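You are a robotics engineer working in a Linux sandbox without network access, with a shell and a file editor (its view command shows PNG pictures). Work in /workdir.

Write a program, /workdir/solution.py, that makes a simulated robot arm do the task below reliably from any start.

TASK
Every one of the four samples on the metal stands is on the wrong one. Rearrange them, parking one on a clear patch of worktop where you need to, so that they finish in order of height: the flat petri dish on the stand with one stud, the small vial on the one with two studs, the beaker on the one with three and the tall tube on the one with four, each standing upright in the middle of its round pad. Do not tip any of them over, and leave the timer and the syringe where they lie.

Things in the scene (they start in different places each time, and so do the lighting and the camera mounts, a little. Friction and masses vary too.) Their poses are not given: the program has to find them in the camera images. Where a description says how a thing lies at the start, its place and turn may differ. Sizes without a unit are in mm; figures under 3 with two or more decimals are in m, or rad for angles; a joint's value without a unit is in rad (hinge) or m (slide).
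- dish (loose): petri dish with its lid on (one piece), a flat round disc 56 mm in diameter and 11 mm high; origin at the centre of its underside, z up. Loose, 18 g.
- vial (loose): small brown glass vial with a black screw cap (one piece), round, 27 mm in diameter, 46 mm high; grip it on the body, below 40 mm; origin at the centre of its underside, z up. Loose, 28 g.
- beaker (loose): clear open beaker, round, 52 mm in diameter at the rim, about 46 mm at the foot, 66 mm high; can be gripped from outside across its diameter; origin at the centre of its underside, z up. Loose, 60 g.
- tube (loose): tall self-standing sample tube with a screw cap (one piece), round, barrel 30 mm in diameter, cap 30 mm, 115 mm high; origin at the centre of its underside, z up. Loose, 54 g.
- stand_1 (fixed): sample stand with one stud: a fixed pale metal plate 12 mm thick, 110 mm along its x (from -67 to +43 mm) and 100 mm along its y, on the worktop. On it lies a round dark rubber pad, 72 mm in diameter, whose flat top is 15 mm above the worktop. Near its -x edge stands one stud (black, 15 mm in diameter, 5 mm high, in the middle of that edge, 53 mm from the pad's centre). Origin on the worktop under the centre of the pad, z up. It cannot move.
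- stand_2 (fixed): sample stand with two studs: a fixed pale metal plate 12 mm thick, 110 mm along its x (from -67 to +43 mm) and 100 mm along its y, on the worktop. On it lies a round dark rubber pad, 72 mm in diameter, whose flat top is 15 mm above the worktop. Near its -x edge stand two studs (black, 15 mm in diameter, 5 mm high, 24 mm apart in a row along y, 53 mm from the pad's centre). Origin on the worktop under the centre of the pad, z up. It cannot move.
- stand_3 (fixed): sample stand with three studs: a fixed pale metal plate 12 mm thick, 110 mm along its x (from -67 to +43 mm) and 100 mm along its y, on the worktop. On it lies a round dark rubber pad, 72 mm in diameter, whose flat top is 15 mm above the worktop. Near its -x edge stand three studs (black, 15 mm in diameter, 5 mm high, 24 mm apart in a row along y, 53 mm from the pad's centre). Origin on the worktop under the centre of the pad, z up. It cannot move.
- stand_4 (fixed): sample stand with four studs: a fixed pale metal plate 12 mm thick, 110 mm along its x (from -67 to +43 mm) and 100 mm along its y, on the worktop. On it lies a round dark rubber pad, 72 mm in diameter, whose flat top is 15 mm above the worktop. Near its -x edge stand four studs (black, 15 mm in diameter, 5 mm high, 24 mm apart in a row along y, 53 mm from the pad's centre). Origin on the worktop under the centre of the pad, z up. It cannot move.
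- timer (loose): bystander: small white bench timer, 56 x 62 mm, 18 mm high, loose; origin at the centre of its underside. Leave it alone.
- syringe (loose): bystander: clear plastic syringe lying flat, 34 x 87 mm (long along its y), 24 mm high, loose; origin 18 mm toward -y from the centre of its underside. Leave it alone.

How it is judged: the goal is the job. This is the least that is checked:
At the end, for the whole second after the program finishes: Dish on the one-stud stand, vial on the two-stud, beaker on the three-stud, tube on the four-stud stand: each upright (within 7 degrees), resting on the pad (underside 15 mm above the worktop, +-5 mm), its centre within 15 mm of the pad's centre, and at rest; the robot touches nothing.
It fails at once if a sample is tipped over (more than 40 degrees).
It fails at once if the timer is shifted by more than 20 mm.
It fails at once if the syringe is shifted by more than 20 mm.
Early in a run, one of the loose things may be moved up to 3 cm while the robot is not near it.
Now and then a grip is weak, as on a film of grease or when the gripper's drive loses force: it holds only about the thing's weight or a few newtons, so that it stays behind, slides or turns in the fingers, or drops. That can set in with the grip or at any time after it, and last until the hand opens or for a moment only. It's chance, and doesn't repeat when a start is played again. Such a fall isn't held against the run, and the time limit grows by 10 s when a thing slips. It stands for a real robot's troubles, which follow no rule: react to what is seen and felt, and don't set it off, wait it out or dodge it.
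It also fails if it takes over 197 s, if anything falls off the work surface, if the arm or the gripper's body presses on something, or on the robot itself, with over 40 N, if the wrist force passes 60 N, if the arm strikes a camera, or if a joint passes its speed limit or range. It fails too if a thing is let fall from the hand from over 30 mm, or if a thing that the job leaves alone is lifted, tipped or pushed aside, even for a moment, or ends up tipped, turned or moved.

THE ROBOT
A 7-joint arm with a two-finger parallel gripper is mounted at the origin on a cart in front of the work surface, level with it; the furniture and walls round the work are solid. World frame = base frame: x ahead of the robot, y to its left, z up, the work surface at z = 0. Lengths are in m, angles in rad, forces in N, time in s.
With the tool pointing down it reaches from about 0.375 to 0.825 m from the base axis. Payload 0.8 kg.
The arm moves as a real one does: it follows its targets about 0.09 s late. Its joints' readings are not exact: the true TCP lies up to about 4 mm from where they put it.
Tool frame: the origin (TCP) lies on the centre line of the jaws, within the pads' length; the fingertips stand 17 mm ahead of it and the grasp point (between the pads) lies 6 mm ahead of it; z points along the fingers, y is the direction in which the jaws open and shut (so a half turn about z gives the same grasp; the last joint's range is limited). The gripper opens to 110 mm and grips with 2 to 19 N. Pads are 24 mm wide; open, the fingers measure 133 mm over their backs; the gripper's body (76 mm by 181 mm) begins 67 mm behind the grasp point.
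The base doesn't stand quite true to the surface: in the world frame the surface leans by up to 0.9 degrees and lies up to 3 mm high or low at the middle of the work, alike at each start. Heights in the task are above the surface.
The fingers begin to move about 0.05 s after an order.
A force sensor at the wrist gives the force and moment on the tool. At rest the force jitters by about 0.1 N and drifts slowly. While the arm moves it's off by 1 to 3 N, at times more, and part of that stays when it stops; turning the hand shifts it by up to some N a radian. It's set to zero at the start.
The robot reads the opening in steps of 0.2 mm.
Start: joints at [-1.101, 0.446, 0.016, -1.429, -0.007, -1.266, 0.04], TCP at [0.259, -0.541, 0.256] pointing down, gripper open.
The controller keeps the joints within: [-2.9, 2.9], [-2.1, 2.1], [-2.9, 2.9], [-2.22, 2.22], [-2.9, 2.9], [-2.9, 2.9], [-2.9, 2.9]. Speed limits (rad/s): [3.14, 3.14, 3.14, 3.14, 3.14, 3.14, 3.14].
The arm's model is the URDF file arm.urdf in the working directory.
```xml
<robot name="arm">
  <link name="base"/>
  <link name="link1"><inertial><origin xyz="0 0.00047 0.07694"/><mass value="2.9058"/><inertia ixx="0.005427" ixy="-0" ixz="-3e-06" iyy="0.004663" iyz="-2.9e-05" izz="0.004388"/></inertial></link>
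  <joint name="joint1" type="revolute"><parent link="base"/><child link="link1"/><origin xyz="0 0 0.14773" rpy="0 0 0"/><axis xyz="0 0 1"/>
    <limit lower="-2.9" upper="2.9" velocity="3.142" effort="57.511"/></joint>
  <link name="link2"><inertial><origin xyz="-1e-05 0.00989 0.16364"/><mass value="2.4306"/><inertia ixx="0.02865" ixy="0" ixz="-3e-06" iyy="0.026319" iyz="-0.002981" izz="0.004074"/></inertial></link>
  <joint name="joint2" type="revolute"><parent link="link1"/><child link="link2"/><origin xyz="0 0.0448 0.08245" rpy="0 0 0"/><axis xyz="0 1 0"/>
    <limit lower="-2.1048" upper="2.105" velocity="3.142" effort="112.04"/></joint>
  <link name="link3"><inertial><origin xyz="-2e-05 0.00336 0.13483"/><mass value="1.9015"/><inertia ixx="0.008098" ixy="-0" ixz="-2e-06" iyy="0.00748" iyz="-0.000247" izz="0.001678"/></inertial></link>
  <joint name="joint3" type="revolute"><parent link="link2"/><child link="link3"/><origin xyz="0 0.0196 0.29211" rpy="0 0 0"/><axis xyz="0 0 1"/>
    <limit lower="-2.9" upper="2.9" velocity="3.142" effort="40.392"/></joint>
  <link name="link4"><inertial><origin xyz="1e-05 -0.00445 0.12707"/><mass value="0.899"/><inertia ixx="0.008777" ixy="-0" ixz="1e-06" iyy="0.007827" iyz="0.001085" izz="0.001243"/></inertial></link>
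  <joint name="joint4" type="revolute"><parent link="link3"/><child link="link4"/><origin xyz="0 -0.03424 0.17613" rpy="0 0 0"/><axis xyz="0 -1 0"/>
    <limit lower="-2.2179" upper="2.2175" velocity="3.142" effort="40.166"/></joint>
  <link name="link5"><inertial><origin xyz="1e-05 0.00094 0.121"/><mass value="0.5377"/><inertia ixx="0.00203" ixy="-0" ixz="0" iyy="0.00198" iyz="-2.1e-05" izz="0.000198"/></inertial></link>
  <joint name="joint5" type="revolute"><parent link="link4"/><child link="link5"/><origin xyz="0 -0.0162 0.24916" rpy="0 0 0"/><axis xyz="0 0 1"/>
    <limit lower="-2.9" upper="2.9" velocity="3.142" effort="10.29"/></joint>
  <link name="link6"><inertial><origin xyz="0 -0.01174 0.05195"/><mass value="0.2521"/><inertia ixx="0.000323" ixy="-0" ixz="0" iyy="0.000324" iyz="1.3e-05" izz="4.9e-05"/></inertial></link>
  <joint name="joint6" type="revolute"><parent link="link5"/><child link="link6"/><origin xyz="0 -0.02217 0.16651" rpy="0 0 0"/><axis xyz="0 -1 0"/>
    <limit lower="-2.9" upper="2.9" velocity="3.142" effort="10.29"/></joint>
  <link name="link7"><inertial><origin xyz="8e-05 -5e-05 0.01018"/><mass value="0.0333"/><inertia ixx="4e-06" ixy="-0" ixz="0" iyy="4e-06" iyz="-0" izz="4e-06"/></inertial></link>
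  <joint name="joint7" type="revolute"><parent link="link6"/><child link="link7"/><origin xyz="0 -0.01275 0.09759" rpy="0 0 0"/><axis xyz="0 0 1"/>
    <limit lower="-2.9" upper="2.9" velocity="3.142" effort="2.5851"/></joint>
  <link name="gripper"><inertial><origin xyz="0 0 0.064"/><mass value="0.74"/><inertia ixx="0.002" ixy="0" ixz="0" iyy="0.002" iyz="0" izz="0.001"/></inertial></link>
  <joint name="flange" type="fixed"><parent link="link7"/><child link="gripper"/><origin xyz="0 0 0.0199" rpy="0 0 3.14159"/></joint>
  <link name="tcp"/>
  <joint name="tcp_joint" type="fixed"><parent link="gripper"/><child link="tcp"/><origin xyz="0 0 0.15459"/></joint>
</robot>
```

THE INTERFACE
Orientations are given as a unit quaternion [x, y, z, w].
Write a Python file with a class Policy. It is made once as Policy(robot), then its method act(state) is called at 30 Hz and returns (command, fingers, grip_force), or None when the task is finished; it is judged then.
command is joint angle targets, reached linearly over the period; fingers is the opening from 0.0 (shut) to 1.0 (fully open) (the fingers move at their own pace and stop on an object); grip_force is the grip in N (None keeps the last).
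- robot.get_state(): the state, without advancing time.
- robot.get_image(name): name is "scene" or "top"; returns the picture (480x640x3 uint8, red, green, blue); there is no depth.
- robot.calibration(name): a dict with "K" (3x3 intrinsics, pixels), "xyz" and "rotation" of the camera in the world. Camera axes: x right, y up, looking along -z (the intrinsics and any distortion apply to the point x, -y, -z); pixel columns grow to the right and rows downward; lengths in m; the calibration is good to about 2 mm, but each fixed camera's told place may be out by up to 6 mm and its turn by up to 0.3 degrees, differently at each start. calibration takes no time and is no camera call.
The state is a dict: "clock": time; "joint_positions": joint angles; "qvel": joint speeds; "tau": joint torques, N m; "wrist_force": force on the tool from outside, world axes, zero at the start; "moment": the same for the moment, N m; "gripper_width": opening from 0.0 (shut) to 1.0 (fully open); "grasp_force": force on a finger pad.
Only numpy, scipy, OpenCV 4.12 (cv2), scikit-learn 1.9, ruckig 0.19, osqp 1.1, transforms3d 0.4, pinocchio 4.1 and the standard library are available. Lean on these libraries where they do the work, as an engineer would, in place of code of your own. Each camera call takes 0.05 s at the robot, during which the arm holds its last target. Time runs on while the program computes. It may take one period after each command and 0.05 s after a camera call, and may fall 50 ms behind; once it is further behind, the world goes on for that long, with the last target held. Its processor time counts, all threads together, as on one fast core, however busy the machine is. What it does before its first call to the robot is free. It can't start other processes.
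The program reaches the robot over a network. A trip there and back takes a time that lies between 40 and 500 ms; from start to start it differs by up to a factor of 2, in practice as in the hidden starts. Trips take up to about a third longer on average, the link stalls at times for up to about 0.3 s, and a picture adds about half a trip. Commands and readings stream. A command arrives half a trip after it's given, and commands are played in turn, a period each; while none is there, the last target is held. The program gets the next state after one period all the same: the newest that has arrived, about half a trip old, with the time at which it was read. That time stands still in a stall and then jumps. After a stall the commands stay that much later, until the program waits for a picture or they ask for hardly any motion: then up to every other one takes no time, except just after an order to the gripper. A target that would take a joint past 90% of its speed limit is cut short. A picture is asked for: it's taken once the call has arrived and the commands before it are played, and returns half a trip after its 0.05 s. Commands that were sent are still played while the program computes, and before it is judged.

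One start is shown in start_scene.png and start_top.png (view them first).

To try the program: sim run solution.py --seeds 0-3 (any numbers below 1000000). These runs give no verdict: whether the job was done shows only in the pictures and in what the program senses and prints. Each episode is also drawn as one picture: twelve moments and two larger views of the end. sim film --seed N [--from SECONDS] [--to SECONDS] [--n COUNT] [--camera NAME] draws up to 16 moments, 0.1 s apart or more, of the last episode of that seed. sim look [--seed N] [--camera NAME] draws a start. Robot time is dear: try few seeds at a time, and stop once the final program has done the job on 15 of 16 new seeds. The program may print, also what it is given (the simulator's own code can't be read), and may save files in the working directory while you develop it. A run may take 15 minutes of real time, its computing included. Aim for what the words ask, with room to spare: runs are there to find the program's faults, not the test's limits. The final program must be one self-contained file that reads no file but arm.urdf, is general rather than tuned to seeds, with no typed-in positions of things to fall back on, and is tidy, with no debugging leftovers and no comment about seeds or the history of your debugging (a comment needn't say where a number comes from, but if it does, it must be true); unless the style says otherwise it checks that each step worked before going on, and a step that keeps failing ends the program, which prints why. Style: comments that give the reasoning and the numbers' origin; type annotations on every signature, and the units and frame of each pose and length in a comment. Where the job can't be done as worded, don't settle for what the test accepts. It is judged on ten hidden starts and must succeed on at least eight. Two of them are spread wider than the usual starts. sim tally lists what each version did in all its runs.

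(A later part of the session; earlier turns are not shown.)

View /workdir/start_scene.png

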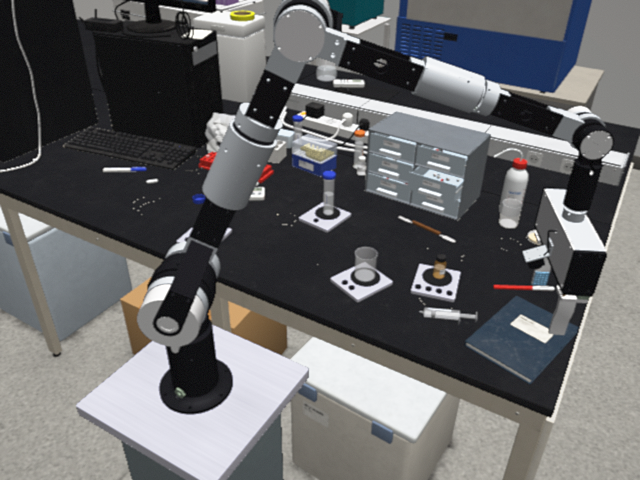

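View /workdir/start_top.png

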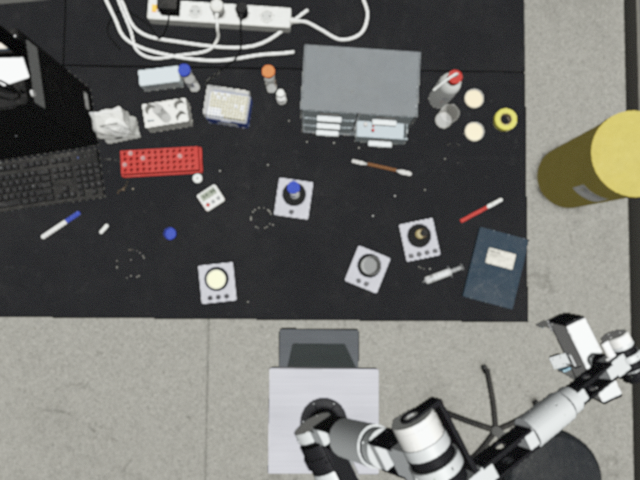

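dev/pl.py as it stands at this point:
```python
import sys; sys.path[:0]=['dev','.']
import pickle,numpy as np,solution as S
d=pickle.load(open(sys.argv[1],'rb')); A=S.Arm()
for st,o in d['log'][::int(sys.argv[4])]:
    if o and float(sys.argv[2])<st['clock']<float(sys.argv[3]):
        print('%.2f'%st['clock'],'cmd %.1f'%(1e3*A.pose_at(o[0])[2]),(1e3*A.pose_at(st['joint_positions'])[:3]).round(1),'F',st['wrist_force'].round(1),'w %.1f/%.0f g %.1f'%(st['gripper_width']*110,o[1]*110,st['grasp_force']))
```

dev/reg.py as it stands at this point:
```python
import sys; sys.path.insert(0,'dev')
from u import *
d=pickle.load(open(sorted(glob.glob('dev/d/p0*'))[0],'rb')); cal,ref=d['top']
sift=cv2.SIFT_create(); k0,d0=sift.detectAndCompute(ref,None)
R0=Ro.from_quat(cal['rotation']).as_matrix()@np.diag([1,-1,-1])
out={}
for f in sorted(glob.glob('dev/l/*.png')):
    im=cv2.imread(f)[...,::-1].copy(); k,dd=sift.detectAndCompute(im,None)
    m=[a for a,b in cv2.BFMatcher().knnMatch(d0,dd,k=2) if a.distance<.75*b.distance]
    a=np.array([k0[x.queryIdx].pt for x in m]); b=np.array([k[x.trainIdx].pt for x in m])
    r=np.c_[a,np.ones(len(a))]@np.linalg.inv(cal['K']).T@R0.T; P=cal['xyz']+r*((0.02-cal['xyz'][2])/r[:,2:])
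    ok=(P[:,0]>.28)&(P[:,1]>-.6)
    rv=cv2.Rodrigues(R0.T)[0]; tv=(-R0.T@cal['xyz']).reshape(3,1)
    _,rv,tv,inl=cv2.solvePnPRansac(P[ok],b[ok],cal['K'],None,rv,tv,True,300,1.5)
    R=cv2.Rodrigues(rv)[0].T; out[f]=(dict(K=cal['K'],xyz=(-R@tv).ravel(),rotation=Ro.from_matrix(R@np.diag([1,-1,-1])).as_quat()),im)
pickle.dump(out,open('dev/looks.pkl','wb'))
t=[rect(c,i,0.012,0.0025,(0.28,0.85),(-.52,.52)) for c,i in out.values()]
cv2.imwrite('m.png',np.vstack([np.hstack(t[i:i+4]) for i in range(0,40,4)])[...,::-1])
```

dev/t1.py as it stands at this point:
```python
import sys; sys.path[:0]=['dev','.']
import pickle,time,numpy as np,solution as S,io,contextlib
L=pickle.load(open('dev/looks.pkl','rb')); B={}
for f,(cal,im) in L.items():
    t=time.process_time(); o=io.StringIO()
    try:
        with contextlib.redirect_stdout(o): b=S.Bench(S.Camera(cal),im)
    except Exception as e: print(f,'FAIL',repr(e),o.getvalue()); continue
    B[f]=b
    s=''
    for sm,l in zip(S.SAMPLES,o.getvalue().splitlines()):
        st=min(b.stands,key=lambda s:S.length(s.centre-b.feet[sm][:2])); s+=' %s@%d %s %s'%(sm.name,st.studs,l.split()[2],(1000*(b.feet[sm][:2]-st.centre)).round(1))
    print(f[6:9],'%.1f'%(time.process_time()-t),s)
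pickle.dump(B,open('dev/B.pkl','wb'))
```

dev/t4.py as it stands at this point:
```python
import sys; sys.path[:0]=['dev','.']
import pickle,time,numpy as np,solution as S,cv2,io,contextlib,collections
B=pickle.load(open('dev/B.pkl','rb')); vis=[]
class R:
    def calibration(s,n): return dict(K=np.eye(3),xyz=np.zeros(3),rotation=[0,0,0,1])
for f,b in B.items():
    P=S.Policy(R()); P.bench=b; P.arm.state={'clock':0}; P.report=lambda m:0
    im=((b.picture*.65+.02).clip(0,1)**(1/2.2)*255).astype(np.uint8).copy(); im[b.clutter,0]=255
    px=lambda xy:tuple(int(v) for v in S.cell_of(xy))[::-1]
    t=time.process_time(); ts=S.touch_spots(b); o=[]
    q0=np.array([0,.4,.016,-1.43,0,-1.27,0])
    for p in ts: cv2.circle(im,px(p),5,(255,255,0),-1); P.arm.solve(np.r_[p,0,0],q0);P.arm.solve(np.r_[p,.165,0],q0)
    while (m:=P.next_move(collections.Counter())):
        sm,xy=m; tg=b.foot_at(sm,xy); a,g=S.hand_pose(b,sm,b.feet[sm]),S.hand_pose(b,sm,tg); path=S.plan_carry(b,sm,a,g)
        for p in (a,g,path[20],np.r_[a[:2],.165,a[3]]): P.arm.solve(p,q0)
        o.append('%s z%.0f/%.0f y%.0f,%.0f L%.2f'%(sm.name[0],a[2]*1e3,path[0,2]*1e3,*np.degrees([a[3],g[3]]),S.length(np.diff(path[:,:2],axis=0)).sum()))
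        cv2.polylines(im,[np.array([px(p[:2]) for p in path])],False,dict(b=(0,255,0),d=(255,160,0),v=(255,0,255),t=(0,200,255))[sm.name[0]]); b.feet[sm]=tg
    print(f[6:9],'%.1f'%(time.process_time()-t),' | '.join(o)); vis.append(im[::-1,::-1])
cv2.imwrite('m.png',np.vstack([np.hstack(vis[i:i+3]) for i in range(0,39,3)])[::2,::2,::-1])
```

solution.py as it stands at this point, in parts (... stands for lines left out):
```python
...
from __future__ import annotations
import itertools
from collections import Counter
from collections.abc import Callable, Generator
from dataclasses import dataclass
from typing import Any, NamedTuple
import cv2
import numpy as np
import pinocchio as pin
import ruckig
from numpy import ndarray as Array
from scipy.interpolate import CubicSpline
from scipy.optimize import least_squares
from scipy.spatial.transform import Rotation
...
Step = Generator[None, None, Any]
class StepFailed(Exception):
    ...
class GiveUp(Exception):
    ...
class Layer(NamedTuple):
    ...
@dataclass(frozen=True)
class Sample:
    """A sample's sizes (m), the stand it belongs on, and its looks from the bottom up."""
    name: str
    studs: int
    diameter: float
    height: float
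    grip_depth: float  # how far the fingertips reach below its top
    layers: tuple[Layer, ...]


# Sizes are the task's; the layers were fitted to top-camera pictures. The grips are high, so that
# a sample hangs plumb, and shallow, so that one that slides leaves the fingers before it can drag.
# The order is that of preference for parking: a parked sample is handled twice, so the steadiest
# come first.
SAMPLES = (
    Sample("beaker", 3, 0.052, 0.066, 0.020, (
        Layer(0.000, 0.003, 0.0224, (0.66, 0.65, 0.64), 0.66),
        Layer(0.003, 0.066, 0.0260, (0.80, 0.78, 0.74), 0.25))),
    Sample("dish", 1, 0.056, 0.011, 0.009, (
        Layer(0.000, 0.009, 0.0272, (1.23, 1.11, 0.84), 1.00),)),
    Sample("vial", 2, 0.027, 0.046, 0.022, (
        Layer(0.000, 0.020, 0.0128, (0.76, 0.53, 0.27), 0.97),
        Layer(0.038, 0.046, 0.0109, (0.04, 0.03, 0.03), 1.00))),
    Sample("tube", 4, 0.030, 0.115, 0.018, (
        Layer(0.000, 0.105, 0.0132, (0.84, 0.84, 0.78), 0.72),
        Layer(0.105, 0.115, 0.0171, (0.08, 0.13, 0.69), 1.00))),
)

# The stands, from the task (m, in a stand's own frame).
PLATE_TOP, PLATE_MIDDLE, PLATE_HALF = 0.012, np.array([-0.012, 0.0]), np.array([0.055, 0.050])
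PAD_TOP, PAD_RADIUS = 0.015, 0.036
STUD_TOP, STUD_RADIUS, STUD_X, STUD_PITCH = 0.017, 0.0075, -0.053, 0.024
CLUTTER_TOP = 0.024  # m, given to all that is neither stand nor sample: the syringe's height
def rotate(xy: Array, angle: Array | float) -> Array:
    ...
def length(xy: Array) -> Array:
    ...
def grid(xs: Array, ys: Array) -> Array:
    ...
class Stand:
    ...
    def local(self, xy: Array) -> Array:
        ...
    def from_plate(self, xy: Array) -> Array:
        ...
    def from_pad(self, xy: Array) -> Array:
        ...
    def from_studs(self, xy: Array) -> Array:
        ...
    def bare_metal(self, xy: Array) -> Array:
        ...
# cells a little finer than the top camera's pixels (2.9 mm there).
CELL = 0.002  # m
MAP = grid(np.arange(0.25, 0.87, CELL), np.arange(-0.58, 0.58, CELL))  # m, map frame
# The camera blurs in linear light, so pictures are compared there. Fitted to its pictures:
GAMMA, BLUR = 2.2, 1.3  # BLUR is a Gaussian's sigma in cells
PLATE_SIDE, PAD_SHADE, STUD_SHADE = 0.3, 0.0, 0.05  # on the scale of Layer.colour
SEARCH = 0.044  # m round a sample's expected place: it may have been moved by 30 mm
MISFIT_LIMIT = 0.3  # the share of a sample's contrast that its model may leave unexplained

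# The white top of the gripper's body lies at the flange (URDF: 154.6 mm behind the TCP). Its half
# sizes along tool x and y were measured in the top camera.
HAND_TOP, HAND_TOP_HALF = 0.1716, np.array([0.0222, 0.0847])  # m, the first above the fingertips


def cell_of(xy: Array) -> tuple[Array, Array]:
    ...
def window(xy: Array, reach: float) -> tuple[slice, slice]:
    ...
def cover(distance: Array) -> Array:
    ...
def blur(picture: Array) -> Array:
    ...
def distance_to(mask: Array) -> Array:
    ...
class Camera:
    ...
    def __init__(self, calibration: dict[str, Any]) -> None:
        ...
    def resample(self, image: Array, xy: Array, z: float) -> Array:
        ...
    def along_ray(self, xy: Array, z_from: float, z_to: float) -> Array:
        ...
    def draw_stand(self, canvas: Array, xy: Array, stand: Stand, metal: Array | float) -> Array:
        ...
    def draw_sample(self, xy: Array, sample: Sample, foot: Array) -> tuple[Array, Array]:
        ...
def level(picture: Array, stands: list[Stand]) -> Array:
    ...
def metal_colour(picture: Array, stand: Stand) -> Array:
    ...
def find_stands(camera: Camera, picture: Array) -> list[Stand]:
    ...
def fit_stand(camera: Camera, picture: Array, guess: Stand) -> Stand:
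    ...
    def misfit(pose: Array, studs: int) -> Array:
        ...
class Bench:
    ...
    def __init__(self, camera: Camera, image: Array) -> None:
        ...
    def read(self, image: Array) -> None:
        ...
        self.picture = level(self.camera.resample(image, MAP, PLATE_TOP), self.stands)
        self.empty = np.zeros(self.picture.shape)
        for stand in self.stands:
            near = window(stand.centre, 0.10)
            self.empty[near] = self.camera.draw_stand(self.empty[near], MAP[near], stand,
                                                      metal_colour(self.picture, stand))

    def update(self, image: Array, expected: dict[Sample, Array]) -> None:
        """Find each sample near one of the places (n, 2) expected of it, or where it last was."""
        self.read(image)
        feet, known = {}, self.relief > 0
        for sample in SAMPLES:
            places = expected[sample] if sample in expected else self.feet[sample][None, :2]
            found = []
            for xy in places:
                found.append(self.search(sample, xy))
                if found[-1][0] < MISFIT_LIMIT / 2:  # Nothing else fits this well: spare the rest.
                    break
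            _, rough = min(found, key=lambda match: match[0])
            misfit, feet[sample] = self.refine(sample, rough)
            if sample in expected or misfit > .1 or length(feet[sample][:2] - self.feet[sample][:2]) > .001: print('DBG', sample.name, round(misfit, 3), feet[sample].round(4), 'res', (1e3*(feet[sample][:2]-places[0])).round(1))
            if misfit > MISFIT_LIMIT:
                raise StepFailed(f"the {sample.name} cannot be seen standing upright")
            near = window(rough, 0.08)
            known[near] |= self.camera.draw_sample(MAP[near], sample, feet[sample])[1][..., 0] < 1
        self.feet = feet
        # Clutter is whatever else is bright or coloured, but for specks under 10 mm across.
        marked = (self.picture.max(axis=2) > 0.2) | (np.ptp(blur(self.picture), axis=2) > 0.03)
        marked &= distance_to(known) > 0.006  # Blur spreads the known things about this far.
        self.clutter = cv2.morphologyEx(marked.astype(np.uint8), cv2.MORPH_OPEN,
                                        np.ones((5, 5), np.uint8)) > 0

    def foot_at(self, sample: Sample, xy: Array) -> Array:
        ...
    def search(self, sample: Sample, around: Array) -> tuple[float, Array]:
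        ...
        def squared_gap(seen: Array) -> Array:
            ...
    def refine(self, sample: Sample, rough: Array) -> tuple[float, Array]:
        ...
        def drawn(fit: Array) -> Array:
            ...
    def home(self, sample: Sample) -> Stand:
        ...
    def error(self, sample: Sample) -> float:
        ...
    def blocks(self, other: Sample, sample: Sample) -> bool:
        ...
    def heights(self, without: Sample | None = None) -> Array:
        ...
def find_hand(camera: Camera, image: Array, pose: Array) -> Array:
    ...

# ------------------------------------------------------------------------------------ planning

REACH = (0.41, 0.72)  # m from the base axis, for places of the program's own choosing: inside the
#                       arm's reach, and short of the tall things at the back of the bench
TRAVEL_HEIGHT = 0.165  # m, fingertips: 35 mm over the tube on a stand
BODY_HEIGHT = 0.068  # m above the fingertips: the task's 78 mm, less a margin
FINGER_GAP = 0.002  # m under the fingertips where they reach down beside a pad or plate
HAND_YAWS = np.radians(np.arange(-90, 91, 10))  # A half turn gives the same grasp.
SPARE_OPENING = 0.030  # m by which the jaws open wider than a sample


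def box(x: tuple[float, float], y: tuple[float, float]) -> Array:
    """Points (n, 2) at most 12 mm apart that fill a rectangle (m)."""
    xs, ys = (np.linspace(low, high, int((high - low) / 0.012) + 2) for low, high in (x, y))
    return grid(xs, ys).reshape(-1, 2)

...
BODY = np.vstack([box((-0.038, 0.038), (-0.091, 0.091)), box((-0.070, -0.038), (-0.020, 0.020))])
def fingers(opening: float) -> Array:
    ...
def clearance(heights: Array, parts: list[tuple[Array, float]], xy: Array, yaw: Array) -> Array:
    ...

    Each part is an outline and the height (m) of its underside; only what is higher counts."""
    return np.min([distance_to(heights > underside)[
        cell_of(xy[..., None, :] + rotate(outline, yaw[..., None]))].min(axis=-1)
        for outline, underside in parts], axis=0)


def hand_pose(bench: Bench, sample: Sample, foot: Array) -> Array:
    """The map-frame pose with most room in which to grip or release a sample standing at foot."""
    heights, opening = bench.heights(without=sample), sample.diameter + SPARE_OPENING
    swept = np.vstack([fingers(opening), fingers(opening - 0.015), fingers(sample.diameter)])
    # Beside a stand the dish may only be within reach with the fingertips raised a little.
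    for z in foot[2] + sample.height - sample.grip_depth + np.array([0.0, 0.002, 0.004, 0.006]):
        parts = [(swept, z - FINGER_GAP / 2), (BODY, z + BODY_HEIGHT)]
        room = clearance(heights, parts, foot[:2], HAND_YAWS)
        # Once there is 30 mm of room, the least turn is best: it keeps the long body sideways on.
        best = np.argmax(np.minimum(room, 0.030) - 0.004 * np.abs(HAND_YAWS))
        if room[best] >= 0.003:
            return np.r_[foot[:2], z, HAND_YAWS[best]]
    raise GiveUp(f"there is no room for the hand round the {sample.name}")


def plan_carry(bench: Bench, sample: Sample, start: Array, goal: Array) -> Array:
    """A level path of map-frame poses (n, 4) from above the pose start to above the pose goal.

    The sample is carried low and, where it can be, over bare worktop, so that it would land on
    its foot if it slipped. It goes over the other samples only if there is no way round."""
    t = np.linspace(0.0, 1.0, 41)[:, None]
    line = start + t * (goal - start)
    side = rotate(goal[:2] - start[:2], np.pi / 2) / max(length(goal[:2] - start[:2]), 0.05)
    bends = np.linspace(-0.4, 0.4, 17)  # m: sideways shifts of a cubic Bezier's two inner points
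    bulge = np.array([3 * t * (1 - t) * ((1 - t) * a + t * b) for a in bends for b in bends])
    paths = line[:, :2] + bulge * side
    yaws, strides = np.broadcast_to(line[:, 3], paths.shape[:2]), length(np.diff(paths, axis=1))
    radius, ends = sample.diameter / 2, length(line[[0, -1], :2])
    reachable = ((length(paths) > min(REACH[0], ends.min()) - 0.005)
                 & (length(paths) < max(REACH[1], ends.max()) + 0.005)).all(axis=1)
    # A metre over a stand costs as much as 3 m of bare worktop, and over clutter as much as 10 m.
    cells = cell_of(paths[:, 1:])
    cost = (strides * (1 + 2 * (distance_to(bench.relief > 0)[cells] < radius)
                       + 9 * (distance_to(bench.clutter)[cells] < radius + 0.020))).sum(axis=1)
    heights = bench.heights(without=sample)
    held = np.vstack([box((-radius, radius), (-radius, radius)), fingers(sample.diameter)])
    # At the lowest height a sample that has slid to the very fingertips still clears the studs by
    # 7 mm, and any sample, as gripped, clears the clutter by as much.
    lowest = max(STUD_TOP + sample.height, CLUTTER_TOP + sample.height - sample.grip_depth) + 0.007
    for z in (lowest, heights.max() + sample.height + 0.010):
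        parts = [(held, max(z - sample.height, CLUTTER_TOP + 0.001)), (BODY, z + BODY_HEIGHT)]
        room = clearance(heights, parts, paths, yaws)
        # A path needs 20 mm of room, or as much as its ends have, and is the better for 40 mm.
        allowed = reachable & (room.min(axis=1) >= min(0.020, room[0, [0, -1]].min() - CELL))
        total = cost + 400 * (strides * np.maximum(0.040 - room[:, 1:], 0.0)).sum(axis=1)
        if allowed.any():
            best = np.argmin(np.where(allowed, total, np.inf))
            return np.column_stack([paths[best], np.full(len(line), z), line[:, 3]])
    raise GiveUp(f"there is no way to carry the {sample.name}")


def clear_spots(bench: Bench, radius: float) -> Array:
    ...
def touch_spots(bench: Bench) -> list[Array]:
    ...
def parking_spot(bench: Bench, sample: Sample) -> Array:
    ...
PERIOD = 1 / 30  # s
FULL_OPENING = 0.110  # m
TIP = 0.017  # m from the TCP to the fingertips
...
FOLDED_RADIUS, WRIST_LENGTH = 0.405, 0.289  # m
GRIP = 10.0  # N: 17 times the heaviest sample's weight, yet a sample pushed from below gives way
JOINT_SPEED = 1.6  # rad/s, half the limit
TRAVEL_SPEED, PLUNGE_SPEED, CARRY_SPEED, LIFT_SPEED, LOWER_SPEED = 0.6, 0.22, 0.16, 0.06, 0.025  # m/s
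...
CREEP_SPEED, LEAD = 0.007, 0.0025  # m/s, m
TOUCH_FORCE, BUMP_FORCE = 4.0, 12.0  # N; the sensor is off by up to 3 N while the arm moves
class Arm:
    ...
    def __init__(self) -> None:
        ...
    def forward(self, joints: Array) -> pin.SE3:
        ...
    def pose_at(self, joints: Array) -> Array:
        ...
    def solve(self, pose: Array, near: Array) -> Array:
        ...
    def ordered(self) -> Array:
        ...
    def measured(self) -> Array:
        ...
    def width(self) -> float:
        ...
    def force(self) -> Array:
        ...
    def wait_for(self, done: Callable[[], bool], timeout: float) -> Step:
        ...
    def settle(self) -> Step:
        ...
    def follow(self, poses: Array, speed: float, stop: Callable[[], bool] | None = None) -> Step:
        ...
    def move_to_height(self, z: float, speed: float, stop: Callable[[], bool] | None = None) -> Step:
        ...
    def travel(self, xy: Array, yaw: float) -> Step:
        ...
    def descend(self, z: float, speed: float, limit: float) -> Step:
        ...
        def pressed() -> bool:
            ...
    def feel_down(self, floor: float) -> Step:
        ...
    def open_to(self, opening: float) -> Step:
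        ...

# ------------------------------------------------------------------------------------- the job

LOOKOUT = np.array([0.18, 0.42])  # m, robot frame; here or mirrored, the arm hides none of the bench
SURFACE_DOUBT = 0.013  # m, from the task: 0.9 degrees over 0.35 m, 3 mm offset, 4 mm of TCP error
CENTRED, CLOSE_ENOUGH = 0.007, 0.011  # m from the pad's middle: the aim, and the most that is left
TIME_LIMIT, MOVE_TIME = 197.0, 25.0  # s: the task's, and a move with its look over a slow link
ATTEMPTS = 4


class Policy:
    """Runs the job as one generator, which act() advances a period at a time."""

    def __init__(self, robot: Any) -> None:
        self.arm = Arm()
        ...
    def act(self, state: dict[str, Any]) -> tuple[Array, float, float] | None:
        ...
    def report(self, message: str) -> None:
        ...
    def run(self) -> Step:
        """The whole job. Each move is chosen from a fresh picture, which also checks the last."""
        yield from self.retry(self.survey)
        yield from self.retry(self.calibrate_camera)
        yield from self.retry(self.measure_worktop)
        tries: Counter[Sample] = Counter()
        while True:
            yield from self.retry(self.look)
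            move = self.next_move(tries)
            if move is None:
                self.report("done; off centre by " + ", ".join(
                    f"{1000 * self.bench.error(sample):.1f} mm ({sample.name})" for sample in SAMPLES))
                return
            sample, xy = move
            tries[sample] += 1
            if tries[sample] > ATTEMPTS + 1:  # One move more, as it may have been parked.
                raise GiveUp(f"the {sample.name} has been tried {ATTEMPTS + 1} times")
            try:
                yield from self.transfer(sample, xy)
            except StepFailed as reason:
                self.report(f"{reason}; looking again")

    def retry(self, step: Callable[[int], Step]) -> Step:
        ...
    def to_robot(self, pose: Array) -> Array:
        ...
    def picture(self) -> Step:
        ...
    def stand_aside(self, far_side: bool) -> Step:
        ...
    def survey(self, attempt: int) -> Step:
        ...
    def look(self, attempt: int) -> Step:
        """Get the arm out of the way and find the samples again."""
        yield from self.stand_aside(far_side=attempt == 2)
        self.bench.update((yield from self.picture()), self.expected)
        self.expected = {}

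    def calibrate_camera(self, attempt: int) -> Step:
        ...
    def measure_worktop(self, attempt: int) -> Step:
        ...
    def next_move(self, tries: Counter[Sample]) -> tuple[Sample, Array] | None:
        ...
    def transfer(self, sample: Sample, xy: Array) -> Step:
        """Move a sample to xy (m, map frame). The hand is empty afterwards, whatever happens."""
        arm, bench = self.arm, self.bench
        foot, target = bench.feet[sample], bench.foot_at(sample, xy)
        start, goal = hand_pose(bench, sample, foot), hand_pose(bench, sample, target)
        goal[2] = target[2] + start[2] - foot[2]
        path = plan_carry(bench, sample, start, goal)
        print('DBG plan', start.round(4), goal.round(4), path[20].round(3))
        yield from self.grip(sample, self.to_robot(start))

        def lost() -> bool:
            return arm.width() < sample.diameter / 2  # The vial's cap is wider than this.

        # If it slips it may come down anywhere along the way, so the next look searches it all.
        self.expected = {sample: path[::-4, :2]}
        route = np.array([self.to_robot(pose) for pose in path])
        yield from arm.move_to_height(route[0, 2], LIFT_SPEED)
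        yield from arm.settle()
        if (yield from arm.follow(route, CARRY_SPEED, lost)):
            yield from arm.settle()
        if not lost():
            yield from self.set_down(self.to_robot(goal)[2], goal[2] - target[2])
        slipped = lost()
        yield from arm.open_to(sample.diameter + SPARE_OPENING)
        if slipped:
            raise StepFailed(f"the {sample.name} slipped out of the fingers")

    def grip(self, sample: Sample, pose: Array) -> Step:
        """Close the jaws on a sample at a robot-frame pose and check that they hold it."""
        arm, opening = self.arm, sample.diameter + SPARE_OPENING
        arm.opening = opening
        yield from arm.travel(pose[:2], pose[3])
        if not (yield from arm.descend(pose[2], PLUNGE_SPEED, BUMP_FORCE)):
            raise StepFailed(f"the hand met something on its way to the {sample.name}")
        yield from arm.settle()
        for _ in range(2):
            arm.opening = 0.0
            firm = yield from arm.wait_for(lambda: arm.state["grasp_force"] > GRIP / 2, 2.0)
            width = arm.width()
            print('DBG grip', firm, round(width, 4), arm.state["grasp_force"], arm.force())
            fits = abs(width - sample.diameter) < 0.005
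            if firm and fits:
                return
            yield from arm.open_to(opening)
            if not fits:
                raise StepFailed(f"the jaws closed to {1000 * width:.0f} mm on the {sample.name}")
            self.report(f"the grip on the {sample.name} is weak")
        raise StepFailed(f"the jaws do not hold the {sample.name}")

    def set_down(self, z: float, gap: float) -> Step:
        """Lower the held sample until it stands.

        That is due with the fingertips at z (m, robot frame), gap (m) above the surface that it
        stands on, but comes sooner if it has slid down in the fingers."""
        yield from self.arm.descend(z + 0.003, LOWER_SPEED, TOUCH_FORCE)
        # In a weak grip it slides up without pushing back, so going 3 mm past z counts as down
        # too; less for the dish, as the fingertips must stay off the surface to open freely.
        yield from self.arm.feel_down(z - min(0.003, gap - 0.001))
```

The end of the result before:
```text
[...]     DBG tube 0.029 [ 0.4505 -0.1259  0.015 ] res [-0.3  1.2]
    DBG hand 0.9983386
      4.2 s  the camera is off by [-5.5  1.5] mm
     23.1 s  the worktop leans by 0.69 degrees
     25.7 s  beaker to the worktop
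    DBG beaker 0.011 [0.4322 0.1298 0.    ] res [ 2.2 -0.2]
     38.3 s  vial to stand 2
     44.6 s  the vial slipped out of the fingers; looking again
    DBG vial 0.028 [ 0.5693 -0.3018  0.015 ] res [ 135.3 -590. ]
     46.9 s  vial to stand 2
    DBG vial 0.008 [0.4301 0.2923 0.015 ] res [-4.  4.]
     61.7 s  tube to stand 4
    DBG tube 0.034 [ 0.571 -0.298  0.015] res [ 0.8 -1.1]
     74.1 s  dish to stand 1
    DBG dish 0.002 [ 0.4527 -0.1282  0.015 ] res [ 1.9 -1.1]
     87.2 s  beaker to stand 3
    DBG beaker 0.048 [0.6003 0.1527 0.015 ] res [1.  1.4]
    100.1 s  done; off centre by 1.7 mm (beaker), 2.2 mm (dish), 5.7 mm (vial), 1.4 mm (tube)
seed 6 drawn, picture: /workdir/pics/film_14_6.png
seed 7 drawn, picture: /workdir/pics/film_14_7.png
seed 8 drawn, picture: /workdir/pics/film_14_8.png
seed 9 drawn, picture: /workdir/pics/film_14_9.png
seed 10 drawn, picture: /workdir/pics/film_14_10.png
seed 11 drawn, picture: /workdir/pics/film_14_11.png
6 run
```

```bash
cd /workdir; python dev/pl.py dev/d/r_1799219724399.pkl 29.5 31.3 3; echo;python dev/pl.py dev/d/r_1799219724399.pkl 107.3 110.1 3; echo;  python dev/pl.py dev/d/r_1799219851982.pkl 42 44.3 3
cat > dev/mv.py <<'E'
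import sys,glob,pickle,numpy as np,cv2
t=[]
for f in sorted(glob.glob('dev/d/r_*'))[int(sys.argv[1]):]:
    d=pickle.load(open(f,'rb')); a,b,c=[d['pics'][i][1].mean(2) for i in (0,2,-1)]
    t.append(np.dstack([a,b,c])[130:330,130:520].astype(np.uint8))
while len(t)%4: t.append(t[0]*0)
cv2.imwrite('m.png',np.vstack([np.hstack(t[i:i+4]) for i in range(0,len(t),4)])[...,::-1])
E
python dev/mv.py 0
for s in $(seq 200 279); do p=$(sim look --seed $s --camera top | sed 's/picture: //'); mv $p dev/l/$s.png; done
```

View /workdir/m.png

```text
29.52 cmd 60.7 [649.3 182.5  61. ] F [-1.5 -0.1  0.3] w 82.1/0 g 0.0
29.62 cmd 60.7 [649.  182.2  60.7] F [-1.2 -0.  -0.1] w 80.3/0 g 0.0
29.72 cmd 60.7 [648.8 182.2  60.6] F [-1.2 -0.1  0. ] w 68.9/0 g 0.0
29.82 cmd 60.7 [648.9 182.1  60.6] F [-0.9 -0.7  0. ] w 55.0/0 g 0.0
29.92 cmd 60.7 [648.9 182.1  60.6] F [-1.3 -0.1  0.5] w 51.6/0 g 10.0
30.01 cmd 61.2 [648.9 182.1  60.6] F [-1.3 -0.1  0.5] w 51.6/0 g 10.0
30.12 cmd 63.1 [648.9 182.1  60.6] F [-1.3 -0.1  0.5] w 51.6/0 g 10.0
30.22 cmd 66.9 [648.9 182.1  60.6] F [-1.4 -0.2  0.4] w 51.7/0 g 6.5
30.32 cmd 72.2 [647.9 181.8  60.6] F [-1.2 -0.2 -0.4] w 51.7/0 g 6.3
30.42 cmd 78.2 [646.4 181.3  62.8] F [-1.6  0.1 -0.7] w 51.6/0 g 6.3
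30.52 cmd 83.5 [645.2 180.9  68. ] F [-2.  -0.3 -0.6] w 51.6/0 g 6.3
30.60 cmd 87.3 [646.1 181.1  74.2] F [-1.7 -0.1 -1. ] w 51.6/0 g 6.3
30.72 cmd 89.2 [648.2 181.7  82.9] F [-1.3  0.1 -0.2] w 35.2/0 g 0.0
30.82 cmd 89.7 [648.7 181.8  87.2] F [-1.3 -0.2  0.1] w 8.2/0 g 0.0
30.84 cmd 89.7 [648.7 181.9  87.9] F [-1.2  0.2 -0.1] w 4.9/0 g 0.0
31.01 cmd 89.7 [648.7 182.   89.5] F [-1.6  0.1  0.2] w 0.5/0 g 0.0
31.12 cmd 89.7 [648.7 182.   89.5] F [-1.6  0.   0.2] w 0.5/82 g 0.0
31.21 cmd 89.7 [648.7 182.1  89.6] F [-1.6  0.1  0.3] w 2.0/82 g 0.0

107.32 cmd 1.8 [462.5 190.2   1.9] F [-1.4  0.2  0.1] w 86.0/0 g 0.0
107.43 cmd 1.8 [462.2 190.1   1.8] F [-1.3  0.2 -0.1] w 86.0/0 g 0.0
107.53 cmd 1.8 [462.1 190.    1.7] F [-1.4 -0.1 -0. ] w 77.2/0 g 0.0
107.63 cmd 1.8 [462.  190.    1.7] F [-1.5  0.   0.1] w 63.7/0 g 0.0
107.73 cmd 1.8 [462.  190.    1.7] F [-1.4  0.   0.2] w 55.7/0 g 10.0
107.83 cmd 2.0 [462.  190.    1.7] F [-1.3 -0.   0.2] w 55.7/0 g 10.0
107.93 cmd 3.4 [462.  190.    1.7] F [-1.4  0.1  0.2] w 55.7/0 g 10.0
108.03 cmd 6.5 [462.1 189.7   1.7] F [-1.3 -0.  -0.2] w 55.7/0 g 10.0
108.13 cmd 11.4 [461.4 189.3   1.9] F [-1.3 -0.1 -0.6] w 55.7/0 g 10.0
108.22 cmd 17.3 [460.7 188.9   4.3] F [-1.4  0.2 -0.4] w 55.7/0 g 10.0
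108.33 cmd 23.3 [459.8 188.4   9.7] F [-0.9 -0.2 -0.3] w 55.7/0 g 10.0
108.43 cmd 28.6 [458.8 187.9  15.5] F [-1.8 -0.9 -0.7] w 55.7/0 g 10.0
108.53 cmd 32.4 [459.4 188.1  21.5] F [-1.7  0.1 -0.2] w 55.7/0 g 10.0
108.63 cmd 34.3 [460.8 188.8  28.1] F [-1.3 -0.4 -0.2] w 55.7/0 g 10.0
108.73 cmd 34.8 [461.5 189.2  32.3] F [-1.4  0.2  0.1] w 55.7/0 g 10.0
108.83 cmd 34.8 [461.8 189.4  34.2] F [-1.5  0.1 -0.1] w 55.7/0 g 10.0
108.93 cmd 34.8 [461.8 189.5  34.7] F [-1.4 -0.3 -0.2] w 55.7/0 g 10.0
109.03 cmd 34.8 [461.9 189.5  34.7] F [-1.4 -0.3 -0.1] w 55.7/0 g 10.0
109.13 cmd 34.7 [461.9 189.5  34.8] F [-1.4 -0.4 -0. ] w 55.7/0 g 10.0
109.23 cmd 34.6 [462.  189.3  34.8] F [-1.4  0.4 -0.2] w 55.7/0 g 10.0
109.33 cmd 34.4 [464.2 185.4  35.6] F [-1.6  0.5 -0.6] w 55.7/0 g 10.0
109.43 cmd 34.2 [467.7 175.9  36.4] F [-2.   0.6 -0.5] w 55.7/0 g 10.0
109.53 cmd 34.1 [468.7 160.6  35.7] F [-1.1  0.5 -0.4] w 55.8/0 g 4.2
109.63 cmd 33.9 [470.3 143.9  35.1] F [-1.4  0.3  0.6] w 53.9/0 g 0.0
109.73 cmd 33.7 [472.7 127.8  35. ] F [-1.4  0.6  0.1] w 25.5/86 g 0.0
109.83 cmd 33.7 [475.1 111.8  34.8] F [-1.   0.6  0.4] w 3.9/86 g 0.0
109.92 cmd 33.7 [476.3 101.3  34.5] F [-1.  -1.   0.1] w 6.0/86 g 0.0
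110.02 cmd 33.7 [476.  100.3  34.3] F [-1.5  0.4 -0.3] w 17.5/86 g 0.0

42.03 cmd 32.8 [ 578.4 -303.    34.3] F [ 0.3  0.4 -0.5] w 57.1/57 g 0.0
42.13 cmd 32.8 [ 578.6 -303.    33.1] F [0.3 0.3 0.1] w 57.1/57 g 0.0
42.24 cmd 32.8 [ 578.6 -303.2   33.1] F [0.4 0.1 0.4] w 57.1/0 g 0.0
42.34 cmd 32.8 [ 578.6 -303.2   33.1] F [0.6 0.  0.5] w 57.1/0 g 0.0
42.43 cmd 32.8 [ 578.2 -303.    32.8] F [0.7 0.2 0.3] w 56.0/0 g 0.0
42.54 cmd 32.8 [ 578.1 -302.9   32.7] F [0.6 0.1 0.2] w 43.9/0 g 0.0
42.62 cmd 32.8 [ 578.1 -303.    32.7] F [0.7 0.1 0.3] w 32.2/0 g 0.0
42.73 cmd 32.8 [ 578.1 -303.    32.7] F [0.6 0.1 0.6] w 26.4/0 g 10.0
42.83 cmd 33.0 [ 578.1 -303.    32.7] F [0.5 0.  0.7] w 26.4/0 g 10.0
42.93 cmd 34.4 [ 578.  -303.    32.7] F [0.6 0.  0.4] w 26.7/0 g 1.1
43.03 cmd 37.6 [ 578.  -303.    32.7] F [ 0.5 -0.   0.4] w 26.7/0 g 1.0
43.14 cmd 42.4 [ 577.9 -302.9   32.7] F [0.7 0.  0.1] w 26.7/0 g 1.0
43.23 cmd 48.3 [ 576.8 -302.4   33.3] F [ 0.4 -0.3 -0.1] w 26.7/0 g 1.0
43.34 cmd 54.2 [ 575.7 -301.9   37.4] F [ 0.3 -0.3  0.1] w 26.6/0 g 1.0
43.42 cmd 59.1 [ 574.8 -301.5   41.6] F [-0.1  0.1 -0.6] w 26.4/0 g 1.0
43.53 cmd 62.3 [ 575.8 -302.1   50. ] F [ 0.5 -0.2  0.9] w 20.8/0 g 1.0
43.63 cmd 63.6 [ 577.1 -302.7   56.8] F [ 0.2 -0.5  0.1] w 5.5/0 g 0.0
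43.73 cmd 63.8 [ 577.4 -302.9   60.9] F [ 0.  -0.1  0.4] w 0.6/0 g 0.0
43.83 cmd 63.8 [ 577.7 -303.1   63.1] F [0.3 0.1 0.5] w 0.5/0 g 0.0
43.94 cmd 63.8 [ 577.8 -303.    63.6] F [0.4 0.1 0.4] w 0.5/57 g 0.0
44.03 cmd 63.8 [ 577.8 -302.9   63.7] F [0.3 0.2 0.2] w 0.5/57 g 0.0
44.13 cmd 63.8 [ 577.9 -302.9   63.7] F [0.5 0.3 0.1] w 4.4/57 g 0.0
44.23 cmd 63.8 [ 578.  -303.    63.8] F [0.4 0.1 0.3] w 17.0/57 g 0.0
```

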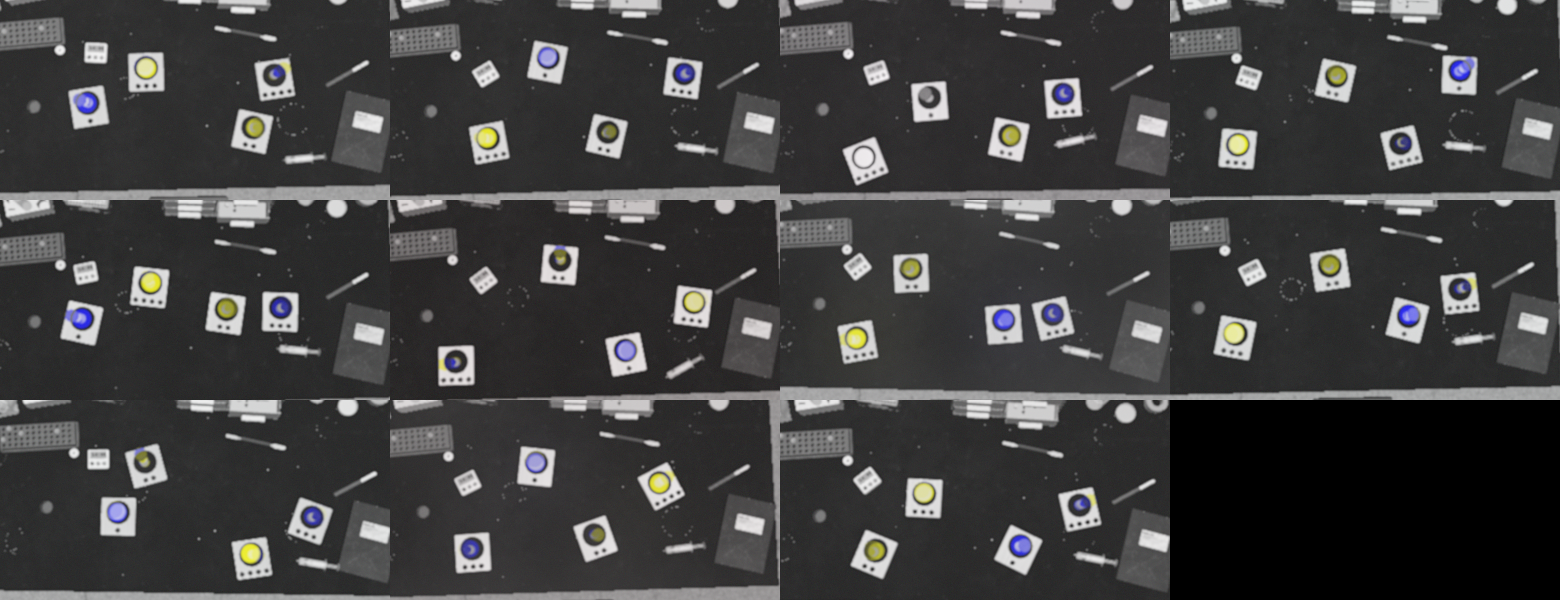

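```bash
cd /workdir; cat > dev/t5.py <<'E'
import sys; sys.path[:0]=['dev','.']
import glob,pickle,numpy as np,solution as S,io,contextlib,collections
rng=np.random.default_rng(0); conf=collections.defaultdict(list); true=collections.defaultdict(list); syn=collections.defaultdict(list)
for f in sorted(glob.glob('dev/d/r_*'))[::2]:
    d=pickle.load(open(f,'rb'))
    with contextlib.redirect_stdout(io.StringIO()): b=S.Bench(S.Camera(d['cal']),d['pics'][0][1])
    for sm in S.SAMPLES:
        true[sm.name].append(b.search(sm,b.feet[sm][:2]+[.03,.02])[0])
        best=[]
        for xy in S.grid(np.arange(.36,.76,.08),np.arange(-.44,.5,.08)).reshape(-1,2):
            m,p=b.search(sm,xy)
            if S.length(p-b.feet[sm][:2])>.04: best.append((m,p))
        m,p=min(best,key=lambda x:x[0]); conf[sm.name].append((round(m,2),round(b.refine(sm,p)[0],2),p.round(2).tolist()))
    # a real picture with an empty pad
    old=b.feet[S.SAMPLES[0]]; st=min(b.stands,key=lambda s:S.length(s.centre-old[:2]))
    for k in range(3,6):
        b.read(d['pics'][k][1])
        if b.picture[S.cell_of(st.centre)].max()<.1: break
    real=b.picture.copy()
    for sm in S.SAMPLES:
        for r in (.015,.025,.033,.045,.06):
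          for _ in range(2):
            xy=st.centre+S.rotate(np.array([r,0]),rng.uniform(0,6.3)); near=S.window(xy,.08)
            l,t=map(S.blur,b.camera.draw_sample(S.MAP[near],sm,b.foot_at(sm,xy))); b.picture=real.copy(); b.picture[near]=l*rng.uniform(.8,1.2)+t*real[near]
            m,p=b.search(sm,xy+rng.uniform(-.03,.03,2)); m2,ft=b.refine(sm,p); syn[sm.name].append((m,m2,1e3*S.length(ft[:2]-xy)))
for k in conf: print(k,'true',np.round(true[k],2),'\n  false',conf[k],'\n  synth max',np.max(syn[k],0).round(2),np.percentile(syn[k],90,axis=0).round(2))
E
export OMP_NUM_THREADS=1; (python dev/reg.py; python dev/t1.py > dev/t1.txt 2>&1) & python dev/t5.py; wait; grep -c . dev/t1.txt; grep FAIL dev/t1.txt; tail -3 dev/t1.txt
```

```text
beaker true [0.09 0.07 0.07 0.04 0.06 0.06] 
  false [(0.54, 0.32, [0.37, -0.48]), (0.48, 0.96, [0.58, 0.14]), (0.59, 0.37, [0.38, -0.45]), (0.53, 0.79, [0.5, -0.1]), (0.55, 0.33, [0.38, -0.48]), (0.47, 0.9, [0.45, -0.13])] 
  synth max [0.16 0.07 2.4 ] [0.1  0.03 1.08]
dish true [0.01 0.01 0.01 0.01 0.04 0.01] 
  false [(0.19, 0.06, [0.48, -0.48]), (0.21, 0.22, [0.65, 0.28]), (0.22, 0.07, [0.48, -0.48]), (0.23, 0.25, [0.65, 0.35]), (0.25, 0.22, [0.69, 0.3]), (0.22, 0.23, [0.63, 0.33])] 
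  synth max [0.09 0.01 1.15] [0.05 0.   0.43]
vial true [0.04 0.03 0.04 0.06 0.08 0.04] 
  false [(0.63, 0.4, [0.56, 0.19]), (0.56, 0.83, [0.45, -0.35]), (0.62, 0.92, [0.42, -0.36]), (0.59, 0.94, [0.4, -0.38]), (0.62, 1.04, [0.38, -0.4]), (0.56, 0.84, [0.4, -0.4])] 
  synth max [0.26 0.11 1.25] [0.15 0.05 0.77]
tube true [0.07 0.12 0.05 0.04 0.06 0.14] 
  false [(0.58, 0.65, [0.53, 0.43]), (0.59, 0.62, [0.53, 0.42]), (0.6, 0.57, [0.53, 0.43]), (0.6, 0.65, [0.64, 0.18]), (0.53, 0.47, [0.38, -0.39]), (0.57, 0.45, [0.4, -0.39])] 
  synth max [0.07 0.02 0.98] [0.05 0.01 0.47]
120
277 4.4  beaker@2 0.042 [0.9 2.7] dish@4 0.003 [ 2.2 -0.5] vial@3 0.019 [ 0.8 -2.8] tube@1 0.041 [-1.6  1.5]
278 3.6  beaker@1 0.036 [-3.8 -1. ] dish@3 0.005 [1.6 0.6] vial@4 0.017 [-1.3  2.1] tube@2 0.013 [ 5.  -4.4]
279 4.0  beaker@1 0.035 [-1.   1.2] dish@3 0.001 [1.4 1.5] vial@4 0.017 [-3.4  3.1] tube@2 0.034 [ 0.7 -2.7]
```

```bash
cd /workdir; python - <<'E'
import re
s=open('solution.py').read()
s=''.join(l for l in s.splitlines(True) if "'DBG" not in l)
def rep(a,b):
    global s
    assert s.count(a)==1,a
    s=s.replace(a,b)
rep('''    grip_depth: float  # how far the fingertips reach below its top
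''','''    grip_depth: float  # how far the fingertips reach below its top
    misfit_limit: float  # the share of its contrast in a picture that its model may leave unexplained
''')
rep('''# come first.
''','''# come first. True matches measured misfits up to 0.11 (the dish 0.01), and the dish's model leaves
# only 0.22 on the white timer, hence its tighter limit.
''')
rep("0.066, 0.020, (","0.066, 0.020, 0.30, (");rep("0.011, 0.009, (","0.011, 0.009, 0.15, (");rep("0.046, 0.022, (","0.046, 0.022, 0.30, (");rep("0.115, 0.018, (","0.115, 0.018, 0.30, (")
rep("MISFIT_LIMIT = 0.3  # the share of a sample's contrast that its model may leave unexplained\n","SURE_MISFIT = 0.1  # half of what the best false match measured\n")
rep("if found[-1][0] < MISFIT_LIMIT / 2:  # Nothing else fits this well: spare the rest.","if found[-1][0] < SURE_MISFIT:")
rep("misfit > MISFIT_LIMIT","misfit > sample.misfit_limit")
rep('''    def update(self, image: Array, expected: dict[Sample, Array]) -> None:
        """Find each sample near one of the places (n, 2) expected of it, or where it last was."""
''','''    def update(self, image: Array, expected: dict[Sample, Array], widen: bool = False) -> None:
        """Find each sample near one of the places (n, 2) expected of it, or where it last was.

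        widen doubles the distance searched round those places."""
''')
rep('''            found = []
''','''            if widen:
                corners = grid([-SEARCH, SEARCH], [-SEARCH, SEARCH]).reshape(-1, 1, 2)
                places = np.vstack([places, *(places + corners)])
            found = []
''')
rep("self.bench.update((yield from self.picture()), self.expected)","self.bench.update((yield from self.picture()), self.expected, widen=attempt % 2 == 1)")
rep('''        """Get the arm out of the way and find the samples again."""
''','''        """Get the arm out of the way and find the samples again.

        Later attempts search more widely, and from the other side in case the arm hid one."""
''')
# grasp with an opening of its own
rep("SPARE_OPENING = 0.030  # m by which the jaws open wider than a sample\n",'''SPARE_OPENINGS = (0.030, 0.016)  # m by which the jaws open wider than a sample: usual, and cramped


class Grasp(NamedTuple):
    """Where the hand holds a standing sample, and how wide it opens to come and go."""
    pose: Array  # m and rad, map frame
    opening: float  # m
''')
a=s.index("def hand_pose("); b=s.index("def plan_carry(")
s=s[:a]+'''def plan_grasp(bench: Bench, sample: Sample, foot: Array) -> Grasp:
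    """The roomiest way to grip or release a sample that stands at foot (m, map frame)."""
    heights = bench.heights(without=sample)
    # Beside a stand the dish may only be within reach with the fingertips raised a little.
    for rise, spare in itertools.product((0.0, 0.002, 0.004, 0.006), SPARE_OPENINGS):
        z, opening = foot[2] + sample.height - sample.grip_depth + rise, sample.diameter + spare
        swept = np.vstack([fingers(width) for width in np.linspace(sample.diameter, opening, 3)])
        parts = [(swept, z - FINGER_GAP), (BODY, z + BODY_HEIGHT)]
        room = clearance(heights, parts, foot[:2], HAND_YAWS)
        # Once there is 30 mm of room, the least turn is best: it keeps the body's long ends away
        # from the tall things at the back of the bench.
        merit = np.where(room >= 0.003, np.minimum(room, 0.030) - 0.004 * np.abs(HAND_YAWS), -np.inf)
        if np.isfinite(merit.max()):
            return Grasp(np.r_[foot[:2], z, HAND_YAWS[np.argmax(merit)]], opening)
    raise GiveUp(f"there is no room for the hand round the {sample.name}")


'''+s[b:]
rep("FINGER_GAP = 0.002  # m under the fingertips where they reach down beside a pad or plate","FINGER_GAP = 0.001  # m, the least left under the fingertips: the touches agree to about 0.2 mm")
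rep("gap - 0.001))","gap - FINGER_GAP))")
a=s.index("        start, goal = hand_pose("); b=s.index("        def lost()")
s=s[:a]+'''        pick, place = plan_grasp(bench, sample, foot), plan_grasp(bench, sample, target)
        held_at = pick.pose[2] - foot[2]  # m from the sample's underside up to the fingertips
        goal = np.r_[xy, target[2] + held_at, place.pose[3]]
        path = plan_carry(bench, sample, pick.pose, goal)
        yield from self.grip(sample, self.to_robot(pick.pose), pick.opening)

'''+s[b:]
rep('''        # If it slips it may come down anywhere along the way, so the next look searches it all.
        self.expected = {sample: path[::-4, :2]}
''','''        # If it slips it may come down anywhere on the way, so the next look searches from the goal
        # back to the start, in steps of SEARCH.
        back = path[::-1, :2]
        gone = np.r_[0.0, np.cumsum(length(np.diff(back, axis=0)))]
        self.expected = {sample: back[np.unique(gone // SEARCH, return_index=True)[1]]}
''')
rep("self.to_robot(goal)[2], goal[2] - target[2])","self.to_robot(goal)[2], held_at)")
rep("yield from arm.open_to(sample.diameter + SPARE_OPENING)","yield from arm.open_to(place.opening)")
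rep('''    def grip(self, sample: Sample, pose: Array) -> Step:
        """Close the jaws on a sample at a robot-frame pose and check that they hold it."""
        arm, opening = self.arm, sample.diameter + SPARE_OPENING
''','''    def grip(self, sample: Sample, pose: Array, opening: float) -> Step:
        """Come down to a robot-frame pose at an opening (m), close, and check the hold."""
        arm = self.arm
''')
rep("ATTEMPTS = 4\n","ATTEMPTS, MOVES_PER_SAMPLE = 4, 6  # how often a step, or moving one sample, is tried\n")
rep('''            if tries[sample] > ATTEMPTS + 1:  # One move more, as it may have been parked.
                raise GiveUp(f"the {sample.name} has been tried {ATTEMPTS + 1} times")''','''            if tries[sample] > MOVES_PER_SAMPLE:
                raise GiveUp(f"the {sample.name} is not in place after {MOVES_PER_SAMPLE} tries")''')
open('solution.py','w').write(s)
E
sed -i 's/S.hand_pose(b,sm,b.feet\[sm\]),S.hand_pose(b,sm,tg)/S.plan_grasp(b,sm,b.feet[sm]).pose,S.plan_grasp(b,sm,tg).pose/' dev/t4.py
python - <<'E'
s=open('/workdir/dev/t1.py').read().replace("for sm,l in zip(S.SAMPLES,o.getvalue().splitlines()):","for sm in S.SAMPLES:").replace("l.split()[2]","''")
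open('/workdir/dev/t1.py','w').write(s)
E
cat > dev/t6.py <<'E'
# planner with one sample displaced by 30 mm or dropped anywhere
import sys; sys.path[:0]=['dev','.']
import pickle,numpy as np,solution as S,collections
B=pickle.load(open('dev/B.pkl','rb')); rng=np.random.default_rng(1); C=collections.Counter()
class R:
    def calibration(s,n): return dict(K=np.eye(3),xyz=np.zeros(3),rotation=[0,0,0,1])
q0=np.array([0,.4,.016,-1.43,0,-1.27,0])
for n,(f,b) in enumerate(B.items()):
    P=S.Policy(R()); P.bench=b; P.arm.state={'clock':0}; P.report=lambda m:0
    sm=S.SAMPLES[n%4]; b.feet[sm]=b.foot_at(sm,b.feet[sm][:2]+S.rotate(np.array([.03,0]),rng.uniform(0,6.3))); k=0; drop=rng.integers(5)
    try:
        S.touch_spots(b)
        while (m:=P.next_move(collections.Counter())):
            sm,xy=m; tg=b.foot_at(sm,xy); a,g=S.plan_grasp(b,sm,b.feet[sm]),S.plan_grasp(b,sm,tg); path=S.plan_carry(b,sm,a.pose,g.pose)
            for p in (a.pose,g.pose,*path[::5]): P.arm.solve(p,q0)
            C['high']+=path[0,2]>sm.height+.04; C['narrow']+=a.opening-sm.diameter<.02; C['moves']+=1
            b.feet[sm]=b.foot_at(sm,path[rng.integers(41),:2]) if k==drop else tg; k+=1
            assert k<10
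    except S.GiveUp as e: print(f,k,e,b.feet[sm])
print(C)
E
export OMP_NUM_THREADS=1; python dev/t1.py | grep -c FAIL; python dev/t4.py > dev/t4.txt & python dev/t6.py; wait; wc -l dev/t4.txt
```

```text
0
Counter({'moves': 747, 'high': np.int64(4), 'narrow': 0})
120 dev/t4.txt
```

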